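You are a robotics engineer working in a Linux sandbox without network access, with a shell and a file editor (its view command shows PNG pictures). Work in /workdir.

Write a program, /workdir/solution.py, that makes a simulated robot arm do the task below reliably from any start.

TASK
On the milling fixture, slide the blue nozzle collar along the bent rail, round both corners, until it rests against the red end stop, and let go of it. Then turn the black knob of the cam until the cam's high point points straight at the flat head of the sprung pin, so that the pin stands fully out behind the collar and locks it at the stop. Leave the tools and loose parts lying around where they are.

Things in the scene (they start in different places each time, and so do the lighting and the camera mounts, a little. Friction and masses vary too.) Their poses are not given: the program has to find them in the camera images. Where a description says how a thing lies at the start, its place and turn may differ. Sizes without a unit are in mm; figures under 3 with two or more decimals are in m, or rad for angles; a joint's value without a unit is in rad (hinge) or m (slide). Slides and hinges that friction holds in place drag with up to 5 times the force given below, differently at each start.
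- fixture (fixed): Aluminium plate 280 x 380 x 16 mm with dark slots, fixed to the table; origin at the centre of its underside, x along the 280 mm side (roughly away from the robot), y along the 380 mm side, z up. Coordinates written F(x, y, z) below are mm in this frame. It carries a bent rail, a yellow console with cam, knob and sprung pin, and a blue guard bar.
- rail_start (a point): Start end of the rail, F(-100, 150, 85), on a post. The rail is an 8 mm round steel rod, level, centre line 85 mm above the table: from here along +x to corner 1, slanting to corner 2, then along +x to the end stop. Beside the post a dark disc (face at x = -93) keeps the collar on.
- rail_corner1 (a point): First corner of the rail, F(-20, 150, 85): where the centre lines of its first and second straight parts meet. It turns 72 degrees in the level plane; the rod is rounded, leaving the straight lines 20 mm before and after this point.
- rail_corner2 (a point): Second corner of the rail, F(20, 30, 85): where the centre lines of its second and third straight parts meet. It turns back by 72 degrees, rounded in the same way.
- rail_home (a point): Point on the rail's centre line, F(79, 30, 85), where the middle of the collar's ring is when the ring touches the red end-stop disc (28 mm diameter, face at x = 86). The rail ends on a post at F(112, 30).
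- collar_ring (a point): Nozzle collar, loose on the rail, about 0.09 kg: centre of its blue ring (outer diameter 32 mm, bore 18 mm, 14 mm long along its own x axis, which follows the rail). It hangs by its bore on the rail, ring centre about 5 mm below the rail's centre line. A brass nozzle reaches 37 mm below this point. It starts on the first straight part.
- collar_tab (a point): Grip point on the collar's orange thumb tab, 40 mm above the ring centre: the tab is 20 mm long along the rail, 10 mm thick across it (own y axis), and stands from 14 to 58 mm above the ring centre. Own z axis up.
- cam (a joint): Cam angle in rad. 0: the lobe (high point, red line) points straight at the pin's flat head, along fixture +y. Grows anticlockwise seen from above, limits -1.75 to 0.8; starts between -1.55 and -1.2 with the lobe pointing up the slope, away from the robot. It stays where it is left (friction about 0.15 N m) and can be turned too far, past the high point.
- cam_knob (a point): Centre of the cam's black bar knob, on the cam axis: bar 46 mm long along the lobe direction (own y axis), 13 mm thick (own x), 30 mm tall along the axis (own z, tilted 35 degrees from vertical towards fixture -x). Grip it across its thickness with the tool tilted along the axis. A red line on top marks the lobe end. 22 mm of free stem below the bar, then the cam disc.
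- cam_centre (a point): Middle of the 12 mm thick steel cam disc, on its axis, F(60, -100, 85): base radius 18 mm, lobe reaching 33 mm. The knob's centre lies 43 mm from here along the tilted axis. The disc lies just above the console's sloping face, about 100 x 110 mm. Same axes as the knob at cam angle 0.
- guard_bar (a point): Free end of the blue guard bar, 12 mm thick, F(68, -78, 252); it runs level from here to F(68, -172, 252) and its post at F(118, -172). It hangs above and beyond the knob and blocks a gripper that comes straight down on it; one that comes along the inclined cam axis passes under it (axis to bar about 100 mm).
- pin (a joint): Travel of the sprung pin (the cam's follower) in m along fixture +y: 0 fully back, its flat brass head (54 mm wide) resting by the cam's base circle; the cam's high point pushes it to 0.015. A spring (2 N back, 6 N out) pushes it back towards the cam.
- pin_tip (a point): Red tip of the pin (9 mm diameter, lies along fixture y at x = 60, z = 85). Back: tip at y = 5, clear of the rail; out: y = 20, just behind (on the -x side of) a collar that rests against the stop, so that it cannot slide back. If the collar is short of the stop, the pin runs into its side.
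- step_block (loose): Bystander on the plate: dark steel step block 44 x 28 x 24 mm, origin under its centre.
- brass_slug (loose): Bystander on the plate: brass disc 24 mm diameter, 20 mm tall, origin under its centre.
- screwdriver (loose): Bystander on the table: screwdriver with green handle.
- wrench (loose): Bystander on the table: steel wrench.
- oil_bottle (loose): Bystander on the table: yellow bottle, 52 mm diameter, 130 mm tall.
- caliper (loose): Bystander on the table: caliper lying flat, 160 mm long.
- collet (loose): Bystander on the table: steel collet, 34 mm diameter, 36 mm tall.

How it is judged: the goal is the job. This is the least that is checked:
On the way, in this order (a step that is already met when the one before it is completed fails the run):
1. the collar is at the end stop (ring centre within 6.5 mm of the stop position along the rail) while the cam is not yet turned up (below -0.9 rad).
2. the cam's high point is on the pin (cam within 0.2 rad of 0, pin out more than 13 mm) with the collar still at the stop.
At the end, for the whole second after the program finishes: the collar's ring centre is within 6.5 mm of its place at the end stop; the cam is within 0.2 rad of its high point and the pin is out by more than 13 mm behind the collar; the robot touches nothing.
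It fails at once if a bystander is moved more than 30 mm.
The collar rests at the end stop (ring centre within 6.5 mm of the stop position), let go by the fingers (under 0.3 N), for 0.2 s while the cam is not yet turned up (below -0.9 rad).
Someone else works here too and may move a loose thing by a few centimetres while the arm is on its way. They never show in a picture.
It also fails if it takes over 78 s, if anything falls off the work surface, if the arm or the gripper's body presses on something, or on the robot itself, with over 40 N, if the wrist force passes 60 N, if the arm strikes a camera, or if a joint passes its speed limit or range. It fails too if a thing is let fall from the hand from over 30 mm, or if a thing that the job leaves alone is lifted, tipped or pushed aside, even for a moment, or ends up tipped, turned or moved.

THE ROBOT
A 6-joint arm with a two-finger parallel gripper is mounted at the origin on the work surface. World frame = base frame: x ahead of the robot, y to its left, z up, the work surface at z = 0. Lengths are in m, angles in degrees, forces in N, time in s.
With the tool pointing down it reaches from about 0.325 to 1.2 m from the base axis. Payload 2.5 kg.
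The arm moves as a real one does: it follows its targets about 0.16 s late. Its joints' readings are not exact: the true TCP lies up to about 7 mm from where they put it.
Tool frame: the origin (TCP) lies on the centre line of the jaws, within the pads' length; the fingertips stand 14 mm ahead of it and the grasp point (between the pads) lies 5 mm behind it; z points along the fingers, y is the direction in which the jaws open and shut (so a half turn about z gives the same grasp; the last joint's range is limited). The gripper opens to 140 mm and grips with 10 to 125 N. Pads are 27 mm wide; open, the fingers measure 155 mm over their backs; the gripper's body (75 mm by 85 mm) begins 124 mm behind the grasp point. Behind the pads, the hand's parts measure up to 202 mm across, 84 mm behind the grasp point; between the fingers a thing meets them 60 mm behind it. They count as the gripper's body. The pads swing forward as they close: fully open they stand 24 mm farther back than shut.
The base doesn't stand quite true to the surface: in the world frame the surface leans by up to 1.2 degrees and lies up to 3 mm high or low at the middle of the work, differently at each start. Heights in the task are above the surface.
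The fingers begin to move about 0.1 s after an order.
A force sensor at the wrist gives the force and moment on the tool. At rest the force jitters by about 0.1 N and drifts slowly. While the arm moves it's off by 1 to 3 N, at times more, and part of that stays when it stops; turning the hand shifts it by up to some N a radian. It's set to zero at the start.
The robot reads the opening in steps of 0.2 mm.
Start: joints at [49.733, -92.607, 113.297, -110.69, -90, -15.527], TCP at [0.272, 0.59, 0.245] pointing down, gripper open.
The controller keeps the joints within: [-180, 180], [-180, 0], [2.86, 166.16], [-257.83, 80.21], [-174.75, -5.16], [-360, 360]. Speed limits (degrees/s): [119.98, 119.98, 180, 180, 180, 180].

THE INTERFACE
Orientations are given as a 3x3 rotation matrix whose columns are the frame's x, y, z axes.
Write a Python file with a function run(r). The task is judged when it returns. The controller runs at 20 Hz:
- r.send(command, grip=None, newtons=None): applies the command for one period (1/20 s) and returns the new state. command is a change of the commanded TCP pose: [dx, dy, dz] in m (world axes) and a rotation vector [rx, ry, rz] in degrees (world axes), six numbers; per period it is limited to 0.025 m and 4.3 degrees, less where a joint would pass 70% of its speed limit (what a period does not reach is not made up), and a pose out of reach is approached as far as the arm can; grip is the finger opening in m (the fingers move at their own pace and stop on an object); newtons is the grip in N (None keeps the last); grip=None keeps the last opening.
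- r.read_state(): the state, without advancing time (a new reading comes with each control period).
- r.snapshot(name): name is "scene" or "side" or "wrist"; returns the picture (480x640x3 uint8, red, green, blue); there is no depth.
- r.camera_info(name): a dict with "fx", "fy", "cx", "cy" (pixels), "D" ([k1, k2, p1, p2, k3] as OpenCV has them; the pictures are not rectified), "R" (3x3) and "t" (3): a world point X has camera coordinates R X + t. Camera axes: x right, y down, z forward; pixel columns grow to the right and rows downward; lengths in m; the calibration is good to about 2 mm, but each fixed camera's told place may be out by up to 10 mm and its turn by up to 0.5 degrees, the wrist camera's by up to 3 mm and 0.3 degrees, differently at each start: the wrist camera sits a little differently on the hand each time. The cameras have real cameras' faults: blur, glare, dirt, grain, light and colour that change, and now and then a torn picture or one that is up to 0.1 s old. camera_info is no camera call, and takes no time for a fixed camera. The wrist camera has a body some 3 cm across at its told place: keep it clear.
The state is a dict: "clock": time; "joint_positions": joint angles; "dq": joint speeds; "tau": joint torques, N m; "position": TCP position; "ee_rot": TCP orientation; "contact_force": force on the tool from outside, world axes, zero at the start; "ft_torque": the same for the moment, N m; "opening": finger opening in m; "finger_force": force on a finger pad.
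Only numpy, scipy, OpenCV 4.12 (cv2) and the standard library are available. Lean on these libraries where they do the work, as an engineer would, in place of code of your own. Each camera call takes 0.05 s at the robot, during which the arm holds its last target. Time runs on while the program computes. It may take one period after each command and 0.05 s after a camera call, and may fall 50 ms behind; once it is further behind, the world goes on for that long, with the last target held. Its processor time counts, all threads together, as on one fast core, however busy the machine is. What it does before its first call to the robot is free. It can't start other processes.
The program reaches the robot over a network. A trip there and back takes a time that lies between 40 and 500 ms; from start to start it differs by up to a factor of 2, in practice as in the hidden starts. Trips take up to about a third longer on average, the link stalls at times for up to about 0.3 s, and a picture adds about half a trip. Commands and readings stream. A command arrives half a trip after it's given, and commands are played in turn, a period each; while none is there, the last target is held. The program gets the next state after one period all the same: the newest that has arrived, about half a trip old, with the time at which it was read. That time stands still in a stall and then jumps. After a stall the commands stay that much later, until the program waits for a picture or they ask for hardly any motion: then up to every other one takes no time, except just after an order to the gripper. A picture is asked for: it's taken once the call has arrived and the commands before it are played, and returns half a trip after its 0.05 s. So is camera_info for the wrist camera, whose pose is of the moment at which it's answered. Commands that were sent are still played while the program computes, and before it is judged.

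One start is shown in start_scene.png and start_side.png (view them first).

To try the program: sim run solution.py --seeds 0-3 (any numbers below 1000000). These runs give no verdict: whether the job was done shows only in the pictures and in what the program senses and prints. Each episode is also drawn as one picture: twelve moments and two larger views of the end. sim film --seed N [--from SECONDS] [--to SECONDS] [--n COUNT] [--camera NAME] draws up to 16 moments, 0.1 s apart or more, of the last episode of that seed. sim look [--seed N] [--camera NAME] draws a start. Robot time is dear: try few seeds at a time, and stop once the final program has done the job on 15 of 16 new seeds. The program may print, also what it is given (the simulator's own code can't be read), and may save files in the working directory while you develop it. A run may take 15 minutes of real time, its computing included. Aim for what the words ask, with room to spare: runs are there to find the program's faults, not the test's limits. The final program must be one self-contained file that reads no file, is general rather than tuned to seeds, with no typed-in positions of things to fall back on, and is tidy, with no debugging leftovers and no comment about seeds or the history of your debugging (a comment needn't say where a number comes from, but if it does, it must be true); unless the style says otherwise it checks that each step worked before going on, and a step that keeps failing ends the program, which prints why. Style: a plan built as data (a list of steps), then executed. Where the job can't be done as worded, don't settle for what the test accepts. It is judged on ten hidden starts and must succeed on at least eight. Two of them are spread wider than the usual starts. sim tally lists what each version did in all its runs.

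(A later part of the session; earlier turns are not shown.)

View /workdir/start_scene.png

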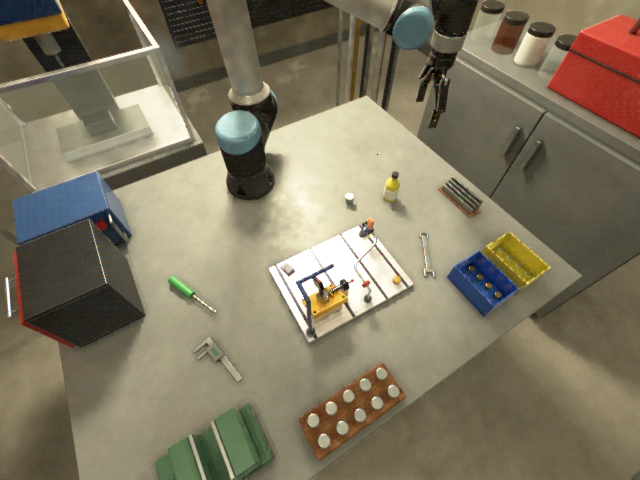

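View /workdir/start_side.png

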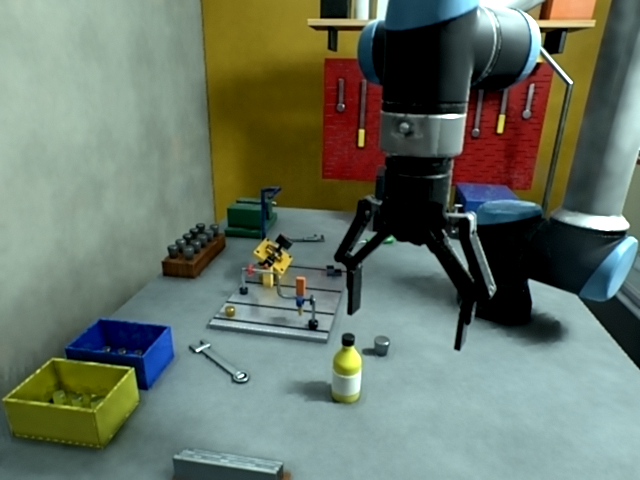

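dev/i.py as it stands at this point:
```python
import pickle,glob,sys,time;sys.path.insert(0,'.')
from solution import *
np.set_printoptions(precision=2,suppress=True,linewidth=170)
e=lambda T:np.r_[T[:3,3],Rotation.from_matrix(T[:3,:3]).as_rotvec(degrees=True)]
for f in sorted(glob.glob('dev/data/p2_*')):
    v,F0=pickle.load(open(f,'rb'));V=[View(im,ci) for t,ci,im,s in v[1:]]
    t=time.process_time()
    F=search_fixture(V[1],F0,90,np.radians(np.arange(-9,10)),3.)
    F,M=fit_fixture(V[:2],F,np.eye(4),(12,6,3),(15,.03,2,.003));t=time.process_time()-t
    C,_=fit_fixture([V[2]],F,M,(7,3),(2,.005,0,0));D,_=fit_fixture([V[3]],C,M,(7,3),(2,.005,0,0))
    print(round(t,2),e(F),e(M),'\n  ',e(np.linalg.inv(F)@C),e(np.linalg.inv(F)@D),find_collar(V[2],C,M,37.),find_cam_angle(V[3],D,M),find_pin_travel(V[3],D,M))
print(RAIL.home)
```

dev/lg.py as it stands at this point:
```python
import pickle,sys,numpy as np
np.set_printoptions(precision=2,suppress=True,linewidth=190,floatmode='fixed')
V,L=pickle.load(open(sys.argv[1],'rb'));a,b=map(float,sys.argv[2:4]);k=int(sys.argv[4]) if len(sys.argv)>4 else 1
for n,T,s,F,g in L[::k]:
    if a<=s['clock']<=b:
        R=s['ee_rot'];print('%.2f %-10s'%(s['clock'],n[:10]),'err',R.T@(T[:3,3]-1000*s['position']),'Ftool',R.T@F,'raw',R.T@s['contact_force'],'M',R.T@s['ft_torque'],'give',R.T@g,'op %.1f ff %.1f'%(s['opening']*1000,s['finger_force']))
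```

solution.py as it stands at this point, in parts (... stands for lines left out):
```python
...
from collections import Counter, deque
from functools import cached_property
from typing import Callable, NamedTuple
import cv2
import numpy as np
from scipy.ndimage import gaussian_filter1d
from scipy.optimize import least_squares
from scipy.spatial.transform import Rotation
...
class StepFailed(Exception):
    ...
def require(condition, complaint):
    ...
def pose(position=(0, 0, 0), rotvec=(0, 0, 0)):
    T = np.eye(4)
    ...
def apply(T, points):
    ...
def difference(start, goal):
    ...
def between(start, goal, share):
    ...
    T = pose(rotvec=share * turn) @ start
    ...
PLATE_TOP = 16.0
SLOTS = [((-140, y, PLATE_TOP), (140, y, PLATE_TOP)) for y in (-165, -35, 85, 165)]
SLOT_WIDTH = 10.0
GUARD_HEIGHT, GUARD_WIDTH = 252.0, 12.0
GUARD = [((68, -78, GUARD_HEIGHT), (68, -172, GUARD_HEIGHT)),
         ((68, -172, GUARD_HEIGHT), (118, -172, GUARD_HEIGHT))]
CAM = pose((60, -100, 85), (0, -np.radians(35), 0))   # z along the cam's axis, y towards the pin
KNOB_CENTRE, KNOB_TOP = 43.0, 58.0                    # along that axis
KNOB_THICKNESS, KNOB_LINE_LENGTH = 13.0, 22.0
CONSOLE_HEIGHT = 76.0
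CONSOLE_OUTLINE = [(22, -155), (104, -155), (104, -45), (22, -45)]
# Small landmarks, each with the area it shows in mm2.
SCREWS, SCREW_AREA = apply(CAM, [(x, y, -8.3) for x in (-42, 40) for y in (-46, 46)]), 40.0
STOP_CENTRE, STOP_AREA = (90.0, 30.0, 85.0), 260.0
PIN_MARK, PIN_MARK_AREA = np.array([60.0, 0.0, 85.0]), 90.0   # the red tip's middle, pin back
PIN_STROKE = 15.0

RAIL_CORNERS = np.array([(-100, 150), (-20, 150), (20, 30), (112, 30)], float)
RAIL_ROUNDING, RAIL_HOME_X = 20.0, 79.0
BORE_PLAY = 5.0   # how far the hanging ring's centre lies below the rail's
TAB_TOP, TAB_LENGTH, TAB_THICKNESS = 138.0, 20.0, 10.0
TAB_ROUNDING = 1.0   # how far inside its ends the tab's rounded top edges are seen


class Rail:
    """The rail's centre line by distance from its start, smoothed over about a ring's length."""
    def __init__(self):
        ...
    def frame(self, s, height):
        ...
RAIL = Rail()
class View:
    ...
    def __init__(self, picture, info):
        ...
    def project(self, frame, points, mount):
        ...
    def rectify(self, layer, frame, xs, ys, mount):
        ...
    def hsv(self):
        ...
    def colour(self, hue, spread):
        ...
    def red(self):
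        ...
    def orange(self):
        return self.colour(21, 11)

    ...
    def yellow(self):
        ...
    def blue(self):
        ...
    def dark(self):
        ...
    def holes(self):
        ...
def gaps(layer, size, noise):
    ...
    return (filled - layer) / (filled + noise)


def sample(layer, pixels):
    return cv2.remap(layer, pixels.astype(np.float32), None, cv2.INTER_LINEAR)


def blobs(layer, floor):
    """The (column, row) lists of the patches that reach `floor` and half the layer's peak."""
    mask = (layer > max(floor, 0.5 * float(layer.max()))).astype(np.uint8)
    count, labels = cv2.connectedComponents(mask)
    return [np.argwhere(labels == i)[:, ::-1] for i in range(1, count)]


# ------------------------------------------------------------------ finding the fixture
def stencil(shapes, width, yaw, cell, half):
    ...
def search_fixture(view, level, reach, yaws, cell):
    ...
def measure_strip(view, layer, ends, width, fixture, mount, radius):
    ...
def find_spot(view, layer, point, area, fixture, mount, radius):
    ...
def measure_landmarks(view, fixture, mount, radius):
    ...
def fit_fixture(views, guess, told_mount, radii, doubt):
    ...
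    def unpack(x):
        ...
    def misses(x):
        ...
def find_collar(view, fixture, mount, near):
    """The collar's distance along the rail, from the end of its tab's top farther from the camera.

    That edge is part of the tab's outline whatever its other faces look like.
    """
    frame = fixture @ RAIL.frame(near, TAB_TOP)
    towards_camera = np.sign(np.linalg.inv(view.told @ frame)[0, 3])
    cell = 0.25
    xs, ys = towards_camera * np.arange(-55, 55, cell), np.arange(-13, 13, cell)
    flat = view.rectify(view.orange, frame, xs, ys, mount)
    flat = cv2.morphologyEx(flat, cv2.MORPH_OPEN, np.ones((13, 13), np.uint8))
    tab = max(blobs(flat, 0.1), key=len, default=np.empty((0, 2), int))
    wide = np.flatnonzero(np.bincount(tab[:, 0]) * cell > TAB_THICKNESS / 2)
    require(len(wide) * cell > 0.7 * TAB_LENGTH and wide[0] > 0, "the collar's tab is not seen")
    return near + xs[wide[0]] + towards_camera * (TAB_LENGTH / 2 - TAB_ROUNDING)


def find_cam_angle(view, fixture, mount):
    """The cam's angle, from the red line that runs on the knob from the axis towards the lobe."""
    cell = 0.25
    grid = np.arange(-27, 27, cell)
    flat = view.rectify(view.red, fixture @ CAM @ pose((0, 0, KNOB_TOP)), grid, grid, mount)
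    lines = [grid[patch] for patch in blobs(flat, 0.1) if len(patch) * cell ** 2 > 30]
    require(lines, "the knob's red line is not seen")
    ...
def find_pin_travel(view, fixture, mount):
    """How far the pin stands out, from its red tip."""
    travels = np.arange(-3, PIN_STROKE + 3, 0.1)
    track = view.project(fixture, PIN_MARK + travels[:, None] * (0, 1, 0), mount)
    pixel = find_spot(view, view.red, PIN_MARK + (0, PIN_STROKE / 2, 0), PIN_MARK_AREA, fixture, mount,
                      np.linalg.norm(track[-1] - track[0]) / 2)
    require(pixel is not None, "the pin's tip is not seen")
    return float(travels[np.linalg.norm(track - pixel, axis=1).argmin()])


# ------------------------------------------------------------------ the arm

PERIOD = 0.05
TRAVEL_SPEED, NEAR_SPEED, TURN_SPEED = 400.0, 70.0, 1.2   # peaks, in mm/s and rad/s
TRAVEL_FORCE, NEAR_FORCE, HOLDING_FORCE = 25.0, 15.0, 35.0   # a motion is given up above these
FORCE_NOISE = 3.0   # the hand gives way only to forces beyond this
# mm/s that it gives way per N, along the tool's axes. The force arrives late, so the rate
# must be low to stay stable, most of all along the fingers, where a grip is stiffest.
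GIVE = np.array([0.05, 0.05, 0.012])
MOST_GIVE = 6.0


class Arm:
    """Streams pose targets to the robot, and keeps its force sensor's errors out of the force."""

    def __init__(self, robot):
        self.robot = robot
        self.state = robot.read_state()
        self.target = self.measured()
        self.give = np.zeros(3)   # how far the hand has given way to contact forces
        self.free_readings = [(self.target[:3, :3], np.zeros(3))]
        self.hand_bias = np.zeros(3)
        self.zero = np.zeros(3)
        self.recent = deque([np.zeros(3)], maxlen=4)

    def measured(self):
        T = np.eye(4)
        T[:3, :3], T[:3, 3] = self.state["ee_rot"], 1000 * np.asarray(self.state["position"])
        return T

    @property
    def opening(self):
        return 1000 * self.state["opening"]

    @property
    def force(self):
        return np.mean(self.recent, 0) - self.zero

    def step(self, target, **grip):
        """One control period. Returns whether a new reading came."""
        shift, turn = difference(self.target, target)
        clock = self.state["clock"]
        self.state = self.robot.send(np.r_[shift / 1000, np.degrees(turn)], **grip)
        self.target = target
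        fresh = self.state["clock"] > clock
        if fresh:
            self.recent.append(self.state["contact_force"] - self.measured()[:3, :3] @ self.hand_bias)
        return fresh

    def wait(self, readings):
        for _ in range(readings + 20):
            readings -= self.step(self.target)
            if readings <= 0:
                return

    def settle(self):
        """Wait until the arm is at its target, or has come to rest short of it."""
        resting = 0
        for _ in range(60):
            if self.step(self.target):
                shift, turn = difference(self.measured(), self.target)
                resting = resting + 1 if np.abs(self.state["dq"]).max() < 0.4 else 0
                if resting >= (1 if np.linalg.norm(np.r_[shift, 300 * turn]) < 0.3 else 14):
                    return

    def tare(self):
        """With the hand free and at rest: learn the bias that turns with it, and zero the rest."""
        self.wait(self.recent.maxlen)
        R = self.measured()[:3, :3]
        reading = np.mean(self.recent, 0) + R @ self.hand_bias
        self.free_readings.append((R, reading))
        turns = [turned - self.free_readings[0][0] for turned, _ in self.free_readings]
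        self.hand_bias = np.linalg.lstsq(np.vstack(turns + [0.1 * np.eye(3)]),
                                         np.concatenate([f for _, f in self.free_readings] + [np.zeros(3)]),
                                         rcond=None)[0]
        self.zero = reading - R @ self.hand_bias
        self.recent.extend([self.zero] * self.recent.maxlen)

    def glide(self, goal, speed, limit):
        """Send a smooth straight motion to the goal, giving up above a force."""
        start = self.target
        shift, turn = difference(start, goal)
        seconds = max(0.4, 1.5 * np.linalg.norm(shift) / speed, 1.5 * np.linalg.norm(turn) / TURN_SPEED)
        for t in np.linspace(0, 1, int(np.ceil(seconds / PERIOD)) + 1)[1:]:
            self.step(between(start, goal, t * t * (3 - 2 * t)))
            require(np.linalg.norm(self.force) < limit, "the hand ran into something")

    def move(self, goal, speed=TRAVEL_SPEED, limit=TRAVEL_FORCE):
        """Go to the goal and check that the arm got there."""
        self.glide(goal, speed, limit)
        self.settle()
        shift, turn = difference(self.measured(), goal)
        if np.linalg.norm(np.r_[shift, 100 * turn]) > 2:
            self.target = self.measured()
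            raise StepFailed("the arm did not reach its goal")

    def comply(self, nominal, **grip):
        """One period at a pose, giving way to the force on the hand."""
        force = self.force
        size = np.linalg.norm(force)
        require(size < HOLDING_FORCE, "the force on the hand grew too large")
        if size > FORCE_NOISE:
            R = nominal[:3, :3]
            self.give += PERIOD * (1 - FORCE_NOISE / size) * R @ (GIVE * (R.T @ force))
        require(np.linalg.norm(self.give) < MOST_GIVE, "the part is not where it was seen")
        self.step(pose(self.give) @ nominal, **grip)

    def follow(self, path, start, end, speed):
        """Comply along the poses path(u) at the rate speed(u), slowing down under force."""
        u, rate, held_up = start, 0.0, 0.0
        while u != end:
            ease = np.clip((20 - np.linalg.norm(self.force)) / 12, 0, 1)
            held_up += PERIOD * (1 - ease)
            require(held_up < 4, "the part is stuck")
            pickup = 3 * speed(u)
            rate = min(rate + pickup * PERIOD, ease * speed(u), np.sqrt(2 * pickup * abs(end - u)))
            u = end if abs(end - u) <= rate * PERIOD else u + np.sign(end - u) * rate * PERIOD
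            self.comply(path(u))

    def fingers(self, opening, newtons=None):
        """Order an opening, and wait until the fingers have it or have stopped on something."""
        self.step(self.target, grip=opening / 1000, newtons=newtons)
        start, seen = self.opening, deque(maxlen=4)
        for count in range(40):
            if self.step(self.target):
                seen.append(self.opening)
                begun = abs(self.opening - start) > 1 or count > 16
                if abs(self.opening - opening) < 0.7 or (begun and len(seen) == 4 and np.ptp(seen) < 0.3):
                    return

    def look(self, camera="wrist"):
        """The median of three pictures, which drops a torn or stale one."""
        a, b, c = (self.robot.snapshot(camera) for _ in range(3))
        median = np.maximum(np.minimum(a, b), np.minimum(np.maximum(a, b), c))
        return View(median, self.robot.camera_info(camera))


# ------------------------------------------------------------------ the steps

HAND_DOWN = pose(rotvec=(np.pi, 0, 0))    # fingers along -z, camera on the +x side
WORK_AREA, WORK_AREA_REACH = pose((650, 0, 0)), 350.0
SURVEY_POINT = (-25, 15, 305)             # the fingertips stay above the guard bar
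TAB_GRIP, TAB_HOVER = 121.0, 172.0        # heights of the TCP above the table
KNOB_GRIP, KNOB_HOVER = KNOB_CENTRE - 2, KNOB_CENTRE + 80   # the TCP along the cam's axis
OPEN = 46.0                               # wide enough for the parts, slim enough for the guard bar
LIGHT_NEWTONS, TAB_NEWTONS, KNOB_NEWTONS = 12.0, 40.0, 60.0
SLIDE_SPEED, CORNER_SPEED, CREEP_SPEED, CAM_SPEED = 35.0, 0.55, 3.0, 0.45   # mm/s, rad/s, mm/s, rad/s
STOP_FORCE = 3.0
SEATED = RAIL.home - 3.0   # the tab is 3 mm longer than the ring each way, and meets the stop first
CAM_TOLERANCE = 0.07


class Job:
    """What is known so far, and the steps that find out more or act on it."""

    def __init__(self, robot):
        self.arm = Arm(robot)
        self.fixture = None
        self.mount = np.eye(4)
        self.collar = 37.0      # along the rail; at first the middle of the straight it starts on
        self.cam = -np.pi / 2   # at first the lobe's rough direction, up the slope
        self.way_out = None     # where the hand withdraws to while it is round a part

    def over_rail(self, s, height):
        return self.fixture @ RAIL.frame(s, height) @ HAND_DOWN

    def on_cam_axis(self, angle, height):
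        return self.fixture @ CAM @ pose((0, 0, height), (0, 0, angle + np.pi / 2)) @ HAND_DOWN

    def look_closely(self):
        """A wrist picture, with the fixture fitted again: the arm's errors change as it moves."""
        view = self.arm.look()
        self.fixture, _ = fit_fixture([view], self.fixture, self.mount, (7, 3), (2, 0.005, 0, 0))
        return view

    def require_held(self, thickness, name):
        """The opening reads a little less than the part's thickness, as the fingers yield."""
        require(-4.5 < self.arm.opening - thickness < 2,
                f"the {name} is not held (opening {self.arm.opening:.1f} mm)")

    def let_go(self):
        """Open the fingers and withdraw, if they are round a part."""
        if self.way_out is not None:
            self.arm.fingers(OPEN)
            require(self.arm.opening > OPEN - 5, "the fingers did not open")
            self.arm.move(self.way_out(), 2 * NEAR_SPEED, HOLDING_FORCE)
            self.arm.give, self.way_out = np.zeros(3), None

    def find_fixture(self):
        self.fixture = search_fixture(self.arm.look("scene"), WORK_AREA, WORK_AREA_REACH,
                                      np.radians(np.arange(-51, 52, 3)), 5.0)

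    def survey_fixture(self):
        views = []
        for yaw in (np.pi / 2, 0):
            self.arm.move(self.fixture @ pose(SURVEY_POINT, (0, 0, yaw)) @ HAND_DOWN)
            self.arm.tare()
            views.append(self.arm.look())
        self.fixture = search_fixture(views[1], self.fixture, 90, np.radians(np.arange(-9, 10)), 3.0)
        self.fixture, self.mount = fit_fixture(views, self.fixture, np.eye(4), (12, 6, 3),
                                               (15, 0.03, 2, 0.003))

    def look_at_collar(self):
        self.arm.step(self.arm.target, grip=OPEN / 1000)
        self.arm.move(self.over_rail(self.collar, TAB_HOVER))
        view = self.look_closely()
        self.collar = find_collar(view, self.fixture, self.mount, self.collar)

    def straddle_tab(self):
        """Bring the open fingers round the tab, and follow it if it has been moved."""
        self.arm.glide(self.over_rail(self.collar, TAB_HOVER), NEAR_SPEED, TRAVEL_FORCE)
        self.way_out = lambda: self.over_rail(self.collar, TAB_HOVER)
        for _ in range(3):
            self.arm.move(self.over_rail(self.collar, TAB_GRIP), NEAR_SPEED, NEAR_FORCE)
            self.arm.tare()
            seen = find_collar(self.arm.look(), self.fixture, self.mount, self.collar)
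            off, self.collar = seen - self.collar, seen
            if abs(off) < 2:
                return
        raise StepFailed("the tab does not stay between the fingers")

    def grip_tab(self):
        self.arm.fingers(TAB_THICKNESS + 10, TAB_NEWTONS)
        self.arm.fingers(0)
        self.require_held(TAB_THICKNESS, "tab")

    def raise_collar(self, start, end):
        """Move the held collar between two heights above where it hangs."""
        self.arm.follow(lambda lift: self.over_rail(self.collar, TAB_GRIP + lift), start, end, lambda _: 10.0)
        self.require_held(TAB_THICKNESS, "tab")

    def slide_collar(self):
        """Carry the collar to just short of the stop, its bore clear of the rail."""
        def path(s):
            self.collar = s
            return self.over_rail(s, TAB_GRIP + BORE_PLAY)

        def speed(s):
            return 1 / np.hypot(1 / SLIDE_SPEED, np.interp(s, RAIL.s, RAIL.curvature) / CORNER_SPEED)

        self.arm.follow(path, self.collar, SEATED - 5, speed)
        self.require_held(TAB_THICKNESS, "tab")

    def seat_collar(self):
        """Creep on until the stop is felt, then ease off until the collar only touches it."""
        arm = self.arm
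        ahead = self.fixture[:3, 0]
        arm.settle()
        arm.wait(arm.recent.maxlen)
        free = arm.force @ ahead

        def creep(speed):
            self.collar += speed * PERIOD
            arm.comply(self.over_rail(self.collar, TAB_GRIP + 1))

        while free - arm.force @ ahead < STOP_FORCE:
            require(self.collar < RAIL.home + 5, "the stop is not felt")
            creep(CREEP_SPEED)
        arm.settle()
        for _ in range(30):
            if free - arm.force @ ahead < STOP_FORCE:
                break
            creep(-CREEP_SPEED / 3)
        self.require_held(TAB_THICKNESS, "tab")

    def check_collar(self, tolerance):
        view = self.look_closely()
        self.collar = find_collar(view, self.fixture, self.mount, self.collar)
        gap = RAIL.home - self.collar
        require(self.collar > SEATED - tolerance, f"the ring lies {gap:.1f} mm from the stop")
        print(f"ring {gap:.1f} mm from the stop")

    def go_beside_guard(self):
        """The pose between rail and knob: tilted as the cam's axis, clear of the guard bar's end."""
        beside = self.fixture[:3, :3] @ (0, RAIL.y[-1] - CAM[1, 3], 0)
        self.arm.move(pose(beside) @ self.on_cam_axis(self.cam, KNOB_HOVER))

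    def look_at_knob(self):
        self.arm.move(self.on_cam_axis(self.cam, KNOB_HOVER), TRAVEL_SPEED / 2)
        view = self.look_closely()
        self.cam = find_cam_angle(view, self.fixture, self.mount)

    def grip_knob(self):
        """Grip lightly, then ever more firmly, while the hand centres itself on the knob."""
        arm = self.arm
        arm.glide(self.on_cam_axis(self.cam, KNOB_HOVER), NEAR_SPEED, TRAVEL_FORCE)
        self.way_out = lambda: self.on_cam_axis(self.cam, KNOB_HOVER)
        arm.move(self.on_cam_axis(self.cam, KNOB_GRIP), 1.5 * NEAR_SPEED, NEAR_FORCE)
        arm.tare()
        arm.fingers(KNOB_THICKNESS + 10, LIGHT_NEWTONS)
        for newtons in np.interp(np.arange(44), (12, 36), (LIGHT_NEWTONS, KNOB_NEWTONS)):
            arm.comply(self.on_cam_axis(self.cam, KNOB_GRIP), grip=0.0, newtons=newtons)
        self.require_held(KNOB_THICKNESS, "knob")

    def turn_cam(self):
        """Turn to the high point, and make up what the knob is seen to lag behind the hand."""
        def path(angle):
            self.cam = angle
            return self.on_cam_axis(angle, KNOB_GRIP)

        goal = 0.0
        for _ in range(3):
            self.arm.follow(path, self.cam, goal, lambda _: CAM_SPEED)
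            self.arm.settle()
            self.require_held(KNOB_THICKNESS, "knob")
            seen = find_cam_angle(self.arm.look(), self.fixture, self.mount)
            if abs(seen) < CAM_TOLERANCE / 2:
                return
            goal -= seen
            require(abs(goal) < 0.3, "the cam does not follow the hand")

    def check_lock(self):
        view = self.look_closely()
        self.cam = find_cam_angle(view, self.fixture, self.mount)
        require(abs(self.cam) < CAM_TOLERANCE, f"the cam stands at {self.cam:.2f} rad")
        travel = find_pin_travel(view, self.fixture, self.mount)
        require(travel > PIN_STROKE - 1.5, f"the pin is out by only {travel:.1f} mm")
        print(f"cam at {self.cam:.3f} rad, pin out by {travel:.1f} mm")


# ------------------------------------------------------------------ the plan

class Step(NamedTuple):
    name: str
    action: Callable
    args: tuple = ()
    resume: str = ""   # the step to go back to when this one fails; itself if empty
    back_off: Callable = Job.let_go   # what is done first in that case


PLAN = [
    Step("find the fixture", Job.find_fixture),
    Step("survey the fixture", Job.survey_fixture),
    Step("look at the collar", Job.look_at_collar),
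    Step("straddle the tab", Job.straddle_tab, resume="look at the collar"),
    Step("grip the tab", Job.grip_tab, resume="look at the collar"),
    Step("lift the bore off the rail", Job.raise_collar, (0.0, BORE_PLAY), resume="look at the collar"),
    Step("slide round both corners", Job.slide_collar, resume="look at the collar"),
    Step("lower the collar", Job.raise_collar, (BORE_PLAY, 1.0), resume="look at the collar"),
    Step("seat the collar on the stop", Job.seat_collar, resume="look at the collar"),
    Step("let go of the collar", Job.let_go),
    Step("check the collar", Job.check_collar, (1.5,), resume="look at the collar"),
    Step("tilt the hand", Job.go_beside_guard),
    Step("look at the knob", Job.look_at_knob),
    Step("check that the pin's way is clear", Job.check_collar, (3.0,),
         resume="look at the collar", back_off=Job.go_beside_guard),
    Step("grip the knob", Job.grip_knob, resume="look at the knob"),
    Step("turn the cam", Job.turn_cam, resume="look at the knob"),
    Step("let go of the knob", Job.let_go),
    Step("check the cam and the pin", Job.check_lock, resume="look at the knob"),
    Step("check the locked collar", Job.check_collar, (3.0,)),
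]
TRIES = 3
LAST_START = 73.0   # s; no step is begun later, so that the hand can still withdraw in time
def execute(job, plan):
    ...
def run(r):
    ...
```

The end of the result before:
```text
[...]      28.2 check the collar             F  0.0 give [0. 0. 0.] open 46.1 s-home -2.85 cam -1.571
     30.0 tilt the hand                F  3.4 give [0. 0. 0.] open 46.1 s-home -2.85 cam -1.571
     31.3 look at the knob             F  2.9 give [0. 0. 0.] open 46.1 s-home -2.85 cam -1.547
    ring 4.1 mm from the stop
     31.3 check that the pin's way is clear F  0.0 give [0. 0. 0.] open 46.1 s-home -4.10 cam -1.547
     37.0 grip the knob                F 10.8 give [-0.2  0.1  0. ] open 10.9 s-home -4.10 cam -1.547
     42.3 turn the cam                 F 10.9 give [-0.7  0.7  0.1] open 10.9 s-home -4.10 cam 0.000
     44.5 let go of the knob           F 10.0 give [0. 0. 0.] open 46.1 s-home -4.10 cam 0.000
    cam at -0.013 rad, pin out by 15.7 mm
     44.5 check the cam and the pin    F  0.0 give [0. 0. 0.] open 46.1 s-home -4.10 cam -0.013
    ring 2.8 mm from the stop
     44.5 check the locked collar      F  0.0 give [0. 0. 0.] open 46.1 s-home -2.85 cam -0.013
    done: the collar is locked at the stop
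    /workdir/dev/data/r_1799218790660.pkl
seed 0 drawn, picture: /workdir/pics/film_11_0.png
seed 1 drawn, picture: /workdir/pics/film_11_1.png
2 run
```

```bash
cd /workdir; python3 - <<'E'
s=open('solution.py').read()
def rep(a,b):
    global s
    assert s.count(a)==1,a
    s=s.replace(a,b)
rep('''    """The collar's distance along the rail, from the end of its tab's top farther from the camera.

    That edge is part of the tab's outline whatever its other faces look like.
    """
    frame = fixture @ RAIL.frame(near, TAB_TOP)
    towards_camera = np.sign(np.linalg.inv(view.told @ frame)[0, 3])
    cell = 0.25
    xs, ys = towards_camera * np.arange(-55, 55, cell), np.arange(-13, 13, cell)
    flat = view.rectify(view.orange, frame, xs, ys, mount)
''','''    """The collar's distance along the rail, from the rear edge of its tab's top.

    The camera is ahead of the tab, so that edge is part of the outline whatever the
    tab's other faces look like.
    """
    cell = 0.25
    xs, ys = np.arange(-48, 48, cell), np.arange(-13, 13, cell)
    flat = view.rectify(view.orange, fixture @ RAIL.frame(near, TAB_TOP), xs, ys, mount)
''')
rep("towards_camera * (TAB_LENGTH / 2 - TAB_ROUNDING)\n","""TAB_LENGTH / 2 - TAB_ROUNDING


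def ring_blueness(view, fixture, mount, s):
    \"\"\"How blue the picture is where the ring would hang at a distance along the rail.\"\"\"
    turn, along = np.meshgrid(np.linspace(0, 2 * np.pi, 24, endpoint=False), (-5, 0, 5))
    ring = np.dstack([along, RING_RADIUS * np.cos(turn), RING_RADIUS * np.sin(turn)])
    frame = fixture @ RAIL.frame(s, RAIL_HEIGHT - BORE_PLAY)
    return float(sample(view.blue, view.project(frame, ring, mount)).mean())
""")
rep("RAIL_ROUNDING, RAIL_HOME_X = 20.0, 79.0\nBORE_PLAY = 5.0   #","RAIL_HEIGHT, RAIL_ROUNDING, RAIL_HOME_X = 85.0, 20.0, 79.0\nRING_RADIUS = 12.5   # midway between bore and outside\nBORE_PLAY = 5.0      #")
rep("self.colour(21, 11)","self.colour(24, 13)")
rep('''def blobs(layer, floor):
    """The (column, row) lists of the patches that reach `floor` and half the layer's peak."""
    mask = (layer > max(floor, 0.5 * float(layer.max()))).astype(np.uint8)''','''def blobs(layer, floor, share=0.5):
    """The (column, row) lists of the patches that reach `floor` and a share of the layer's peak."""
    mask = (layer > max(floor, share * float(layer.max()))).astype(np.uint8)''')
rep("tab = max(blobs(flat, 0.1),","tab = max(blobs(flat, 0.13, 0.35),")
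rep("wide) * cell > 0.7 * TAB_LENGTH","wide) * cell > 0.8 * TAB_LENGTH")
rep("def check_collar(self, tolerance):","def check_collar(self):")
rep("SEATED - tolerance,","SEATED - 1.5,")
rep('''    def go_beside_guard(self):''','''    def check_collar_stayed(self):
        """From over the knob: the ring must not show up anywhere short of the stop."""
        view = self.arm.look()
        places = SEATED - np.arange(0, 60, 2.0)
        blueness = np.array([ring_blueness(view, self.fixture, self.mount, s) for s in places])
        self.collar = places[blueness.argmax()] if blueness.max() > 1.25 * blueness[0] + 0.02 else SEATED
        require(self.collar == SEATED, "the collar has left the stop")

    def go_beside_guard(self):''')
rep("Job.check_collar, (1.5,),","Job.check_collar,")
rep("Job.check_collar, (3.0,),\n","Job.check_collar_stayed,\n")
rep("Job.check_collar, (3.0,)),","Job.check_collar_stayed),")
open('solution.py','w').write(s)
E
cat > dev/k.py <<'E'
import pickle,sys,glob;sys.path.insert(0,'.')
from solution import *
np.set_printoptions(precision=2,suppress=True,linewidth=190)
for f in sys.argv[1:]:
    V,L=pickle.load(open(f,'rb'));print(f)
    for n,im,ci,(F,M,s,c) in V:
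        v=View(im,ci)
        try:
            if n.startswith(('look at the c','strad','check the collar')): print('  ',n,round(s-RAIL.home,2),round(find_collar(v,F,M,s)-RAIL.home,2))
            if n.startswith(('check that','check the locked')): print('  ',n[:12],np.array([ring_blueness(v,F,M,SEATED-d) for d in range(-6,30,2)]))
            if n.startswith(('turn','check the cam','look at the k')): print('  ',n,round(find_cam_angle(v,F,M),3))
        except StepFailed as e: print('  ',n,e)
E
python3 dev/k.py dev/data/r_1799218851746.pkl dev/data/r_1799218790660.pkl; python3 dev/i.py; python3 dev/lg.py dev/data/r_1799218790660.pkl 34.5 43.3 4
```

View /workdir/pics/film_11_1.png

```text
dev/data/r_1799218851746.pkl
   look at the collar -209.63 -210.38
   straddle the tab -209.38 -209.88
   check the collar -2.3 -2.8
   look at the knob -1.379
   check that t [0.16 0.17 0.17 0.19 0.18 0.16 0.15 0.13 0.11 0.08 0.05 0.04 0.02 0.01 0.   0.   0.   0.  ]
   look at the collar -2.3 -2.8
   straddle the tab -2.05 -2.3
   check the collar -2.5 -2.75
   look at the knob -1.381
   check that t [0.15 0.16 0.19 0.2  0.19 0.18 0.16 0.14 0.12 0.08 0.05 0.03 0.02 0.01 0.   0.   0.   0.  ]
   look at the collar -2.5 -2.75
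   straddle the tab -2.25 -2.5
   check the collar -2.5 -2.75
   look at the knob -1.385
   check that t [0.15 0.16 0.19 0.2  0.19 0.18 0.16 0.14 0.12 0.09 0.05 0.03 0.02 0.01 0.   0.   0.   0.  ]
dev/data/r_1799218790660.pkl
   look at the collar -227.13 -227.88
   straddle the tab -226.63 -227.13
   check the collar -2.85 -3.35
   look at the knob -1.547
   check that t [0.14 0.15 0.17 0.18 0.18 0.17 0.16 0.14 0.12 0.1  0.07 0.05 0.03 0.02 0.01 0.   0.   0.  ]
   turn the cam -0.003
   check the cam and the pin -0.013
   check the lo [0.19 0.2  0.23 0.24 0.24 0.23 0.21 0.18 0.16 0.14 0.1  0.08 0.06 0.04 0.03 0.02 0.01 0.01]
1.26 [533.56  -0.68   5.3    0.06  -1.55   2.04] [-0.85  0.67  0.06 -0.07 -0.01 -0.  ] 
   [ 0.3   1.7   0.22  0.19 -0.05 -0.07] [-2.91 -2.17  0.44 -0.46 -0.05 -0.11] 21.0 -1.4517339869982808 0.30000000000000293
0.93 [618.62 -69.59   3.48   0.56  -0.76 -10.49] [-0.09  1.96  0.27 -0.09  0.12  0.02] 
   [-0.76  1.69 -0.11  0.05 -0.05  0.06] [-0.96 -1.31 -0.03 -0.29  0.01  0.11] 38.25 -1.3758481800710165 0.6000000000000032
0.85 [610.13   3.82   3.22  -0.29   0.33  11.42] [-3.3   1.61  0.24 -0.12  0.09  0.03] 
   [ 0.27  1.46  0.45  0.39  0.03 -0.02] [-2.29 -2.32  0.09 -0.36 -0.12 -0.03] 27.5 -1.5481785151168719 0.7000000000000033
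0.82 [604.   -33.85   4.81  -0.5    0.04 -10.46] [-1.49 -0.04 -0.09 -0.09  0.11  0.03] 
   [-0.11  1.84  0.03  0.46  0.06 -0.  ] [-0.49 -2.61  0.93 -0.36 -0.03 -0.03] 37.75 -1.3868613184107679 0.6000000000000032
0.84 [541.69  -2.38   2.68   0.69  -0.45  -5.52] [-0.82 -0.63 -0.19  0.08  0.16  0.03] 
   [-0.57  1.65  0.19  0.44  0.11 -0.06] [-0.93 -2.09  1.35 -0.18  0.    0.03] 19.0 -1.2689268783435925 0.7000000000000033
255.6256896763726
34.62 grip the k err [ 0.00 -0.01  0.00] Ftool [ 0.03 -0.05 -0.05] raw [-5.00 -0.40 -1.91] M [ 0.02 -1.35  0.01] give [0.00 0.00 0.00] op 46.1 ff 0.0
34.82 grip the k err [-0.01 -0.00  0.00] Ftool [ 0.01 -0.03  0.06] raw [-5.09 -0.21 -1.75] M [ 0.04 -1.35 -0.01] give [0.00 0.00 0.00] op 23.1 ff 0.0
35.02 grip the k err [-0.00 -0.00  0.00] Ftool [0.05 0.00 0.00] raw [-4.97 -0.25 -1.77] M [ 0.04 -1.33  0.02] give [0.00 0.00 0.00] op 15.1 ff 0.0
35.22 grip the k err [-0.03  0.12  0.04] Ftool [-1.26 -2.64 -6.71] raw [-6.29 -2.76 -7.90] M [ 0.96 -1.79 -0.27] give [-0.00 -0.00 -0.00] op 12.4 ff 17.1
35.42 grip the k err [-0.03  0.11  0.03] Ftool [-1.12 -2.50 -6.05] raw [-6.21 -2.77 -7.74] M [ 0.93 -1.76 -0.26] give [-0.01 -0.02 -0.01] op 12.4 ff 17.1
35.62 grip the k err [-0.04  0.10  0.03] Ftool [-1.07 -2.37 -5.58] raw [-6.01 -2.62 -7.12] M [ 0.87 -1.72 -0.26] give [-0.01 -0.03 -0.02] op 12.4 ff 17.0
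35.82 grip the k err [-0.04  0.09  0.04] Ftool [-1.09 -2.35 -6.06] raw [-6.46 -2.59 -8.34] M [ 0.93 -1.85 -0.32] give [-0.02 -0.04 -0.03] op 12.1 ff 24.0
36.02 grip the k err [-0.06  0.07  0.06] Ftool [-1.46 -2.48 -7.30] raw [-6.61 -2.82 -9.52] M [ 0.96 -1.93 -0.33] give [-0.03 -0.06 -0.03] op 11.9 ff 31.7
36.22 grip the k err [-0.08  0.05  0.07] Ftool [-1.77 -2.64 -8.39] raw [ -6.97  -2.94 -10.46] M [ 0.97 -2.02 -0.37] give [-0.04 -0.07 -0.05] op 11.6 ff 39.5
36.42 grip the k err [-0.09  0.04  0.08] Ftool [-2.01 -2.63 -9.24] raw [ -7.06  -2.83 -11.24] M [ 0.97 -2.08 -0.35] give [-0.05 -0.09 -0.06] op 11.2 ff 47.3
36.62 grip the k err [-0.11  0.02  0.10] Ftool [-2.13 -2.65 -9.93] raw [ -7.29  -2.91 -12.01] M [ 0.99 -2.13 -0.34] give [-0.06 -0.11 -0.08] op 11.1 ff 55.1
36.82 grip the k err [-0.12 -0.00  0.10] Ftool [ -2.10  -2.51 -10.10] raw [ -7.09  -2.66 -11.42] M [ 0.91 -2.08 -0.35] give [-0.08 -0.13 -0.09] op 10.9 ff 59.0
37.02 grip the k err [-0.12 -0.01  0.09] Ftool [-1.75 -2.13 -9.02] raw [ -6.73  -2.21 -10.36] M [ 0.77 -1.98 -0.35] give [-0.09 -0.14 -0.11] op 10.9 ff 58.8
37.22 turn the c err [-0.11 -0.02  0.09] Ftool [-1.49 -1.82 -7.94] raw [-6.39 -1.79 -9.23] M [ 0.64 -1.83 -0.15] give [-0.10 -0.16 -0.12] op 10.9 ff 58.6
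37.41 turn the c err [-0.12 -0.02  0.09] Ftool [-0.65 -2.25 -7.33] raw [-5.21 -2.97 -9.01] M [ 0.76 -1.60  0.41] give [-0.11 -0.17 -0.14] op 10.9 ff 58.6
37.62 turn the c err [-0.12  0.01  0.08] Ftool [ 0.06 -2.42 -7.19] raw [-4.43 -3.48 -9.08] M [ 1.09 -1.46  0.42] give [-0.09 -0.20 -0.15] op 10.9 ff 58.6
37.82 turn the c err [-0.12  0.07  0.07] Ftool [-0.00 -3.00 -7.31] raw [-4.26 -4.07 -9.62] M [ 1.45 -1.28  0.41] give [-0.07 -0.22 -0.16] op 10.9 ff 58.6
38.02 turn the c err [-0.13  0.12  0.05] Ftool [ 0.38 -3.60 -7.93] raw [-3.48 -4.82 -9.94] M [ 1.80 -1.09  0.41] give [-0.05 -0.25 -0.17] op 10.9 ff 58.7
38.22 turn the c err [-0.14  0.16  0.04] Ftool [ 0.80 -4.26 -8.09] raw [-2.47 -4.99 -9.43] M [ 2.06 -0.86  0.40] give [-0.03 -0.28 -0.18] op 10.9 ff 58.7
38.41 turn the c err [-0.16  0.18  0.03] Ftool [ 1.53 -3.91 -8.33] raw [ -1.45  -5.51 -10.08] M [ 2.22 -0.64  0.47] give [ 0.00 -0.30 -0.19] op 10.9 ff 58.7
38.62 turn the c err [-0.16  0.21  0.01] Ftool [ 2.08 -4.54 -8.32] raw [ -0.46  -5.74 -10.11] M [ 2.41 -0.44  0.48] give [ 0.04 -0.33 -0.21] op 10.9 ff 58.8
38.82 turn the c err [-0.18  0.23  0.00] Ftool [ 2.62 -4.56 -9.15] raw [  0.29  -5.42 -10.91] M [ 2.52 -0.25  0.49] give [ 0.09 -0.36 -0.22] op 10.9 ff 58.8
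39.02 turn the c err [-0.18  0.25 -0.01] Ftool [ 2.47 -4.99 -8.84] raw [  0.73  -6.65 -11.12] M [ 2.60 -0.04  0.50] give [ 0.13 -0.38 -0.24] op 10.9 ff 58.8
39.22 turn the c err [-0.19  0.28 -0.03] Ftool [ 2.99 -5.13 -9.00] raw [  1.48  -6.36 -10.98] M [2.68 0.13 0.49] give [ 0.18 -0.41 -0.25] op 10.9 ff 58.8
39.42 turn the c err [-0.20  0.29 -0.04] Ftool [ 3.05 -5.19 -8.79] raw [  1.51  -6.37 -10.65] M [2.72 0.26 0.50] give [ 0.23 -0.43 -0.27] op 10.9 ff 58.8
39.62 turn the c err [-0.21  0.30 -0.05] Ftool [ 3.29 -4.63 -8.59] raw [  2.17  -5.16 -10.12] M [2.72 0.40 0.50] give [ 0.29 -0.45 -0.28] op 10.9 ff 58.8
39.82 turn the c err [-0.22  0.32 -0.06] Ftool [ 3.69 -4.70 -8.44] raw [  3.02  -5.97 -10.34] M [2.74 0.56 0.49] give [ 0.34 -0.46 -0.30] op 10.9 ff 58.8
40.02 turn the c err [-0.24  0.35 -0.08] Ftool [ 3.07 -4.57 -8.51] raw [ 2.82 -5.65 -9.47] M [2.76 0.69 0.49] give [ 0.40 -0.46 -0.31] op 10.9 ff 58.8
40.22 turn the c err [-0.25  0.36 -0.09] Ftool [ 3.81 -4.84 -8.59] raw [  4.44  -5.49 -10.23] M [2.78 0.83 0.48] give [ 0.46 -0.46 -0.33] op 10.9 ff 58.8
40.42 turn the c err [-0.27  0.37 -0.10] Ftool [ 3.85 -4.30 -8.41] raw [  4.36  -4.44 -10.34] M [2.81 0.97 0.48] give [ 0.52 -0.46 -0.34] op 10.9 ff 58.8
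40.62 turn the c err [-0.28  0.39 -0.11] Ftool [ 3.69 -4.34 -7.98] raw [ 4.20 -4.63 -9.51] M [2.82 1.08 0.48] give [ 0.58 -0.45 -0.35] op 10.9 ff 58.8
40.82 turn the c err [-0.31  0.42 -0.13] Ftool [ 3.89 -4.33 -7.95] raw [ 4.86 -4.09 -9.96] M [2.83 1.20 0.47] give [ 0.64 -0.44 -0.37] op 10.9 ff 58.8
41.02 turn the c err [-0.32  0.43 -0.14] Ftool [ 4.10 -3.83 -8.28] raw [  5.39  -4.01 -10.11] M [2.83 1.34 0.46] give [ 0.70 -0.41 -0.38] op 10.9 ff 58.8
41.22 turn the c err [-0.34  0.44 -0.14] Ftool [ 4.02 -3.77 -7.99] raw [ 4.95 -3.51 -9.58] M [2.84 1.46 0.45] give [ 0.76 -0.39 -0.39] op 10.9 ff 58.8
41.42 turn the c err [-0.38  0.48 -0.14] Ftool [ 3.99 -4.14 -8.15] raw [  5.42  -3.77 -10.05] M [2.80 1.49 0.43] give [ 0.77 -0.35 -0.39] op 10.9 ff 58.7
41.62 turn the c err [-0.38  0.48 -0.14] Ftool [ 3.87 -4.31 -8.14] raw [ 5.65 -3.77 -9.66] M [2.79 1.49 0.44] give [ 0.78 -0.35 -0.39] op 10.9 ff 58.7
41.82 turn the c err [-0.38  0.47 -0.14] Ftool [ 3.97 -4.42 -8.06] raw [ 5.62 -3.71 -9.93] M [2.79 1.51 0.44] give [ 0.78 -0.35 -0.39] op 10.9 ff 58.7
42.01 turn the c err [-0.38  0.48 -0.14] Ftool [ 3.93 -4.38 -8.09] raw [ 5.57 -3.68 -9.87] M [2.81 1.51 0.43] give [ 0.78 -0.35 -0.39] op 10.9 ff 58.7
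42.22 turn the c err [-0.38  0.48 -0.14] Ftool [ 3.96 -4.38 -8.03] raw [ 5.69 -3.71 -9.77] M [2.80 1.48 0.43] give [ 0.78 -0.35 -0.39] op 10.9 ff 58.7
42.90 let go of  err [-0.38  0.48 -0.14] Ftool [ 3.92 -4.42 -8.07] raw [ 5.59 -3.74 -9.77] M [2.79 1.52 0.43] give [ 0.78 -0.35 -0.39] op 10.9 ff 58.7
43.10 let go of  err [-0.02  0.03 -0.01] Ftool [ 1.21 -1.21 -2.25] raw [ 2.18  0.31 -2.13] M [ 1.35  0.05 -0.01] give [ 0.78 -0.35 -0.40] op 43.5 ff 0.0
43.30 let go of  err [ 0.01  0.05 -5.93] Ftool [ 0.60 -0.23 -0.13] raw [ 2.39  0.55 -1.72] M [ 1.34  0.04 -0.02] give [ 0.78 -0.35 -0.40] op 46.1 ff 0.0
```

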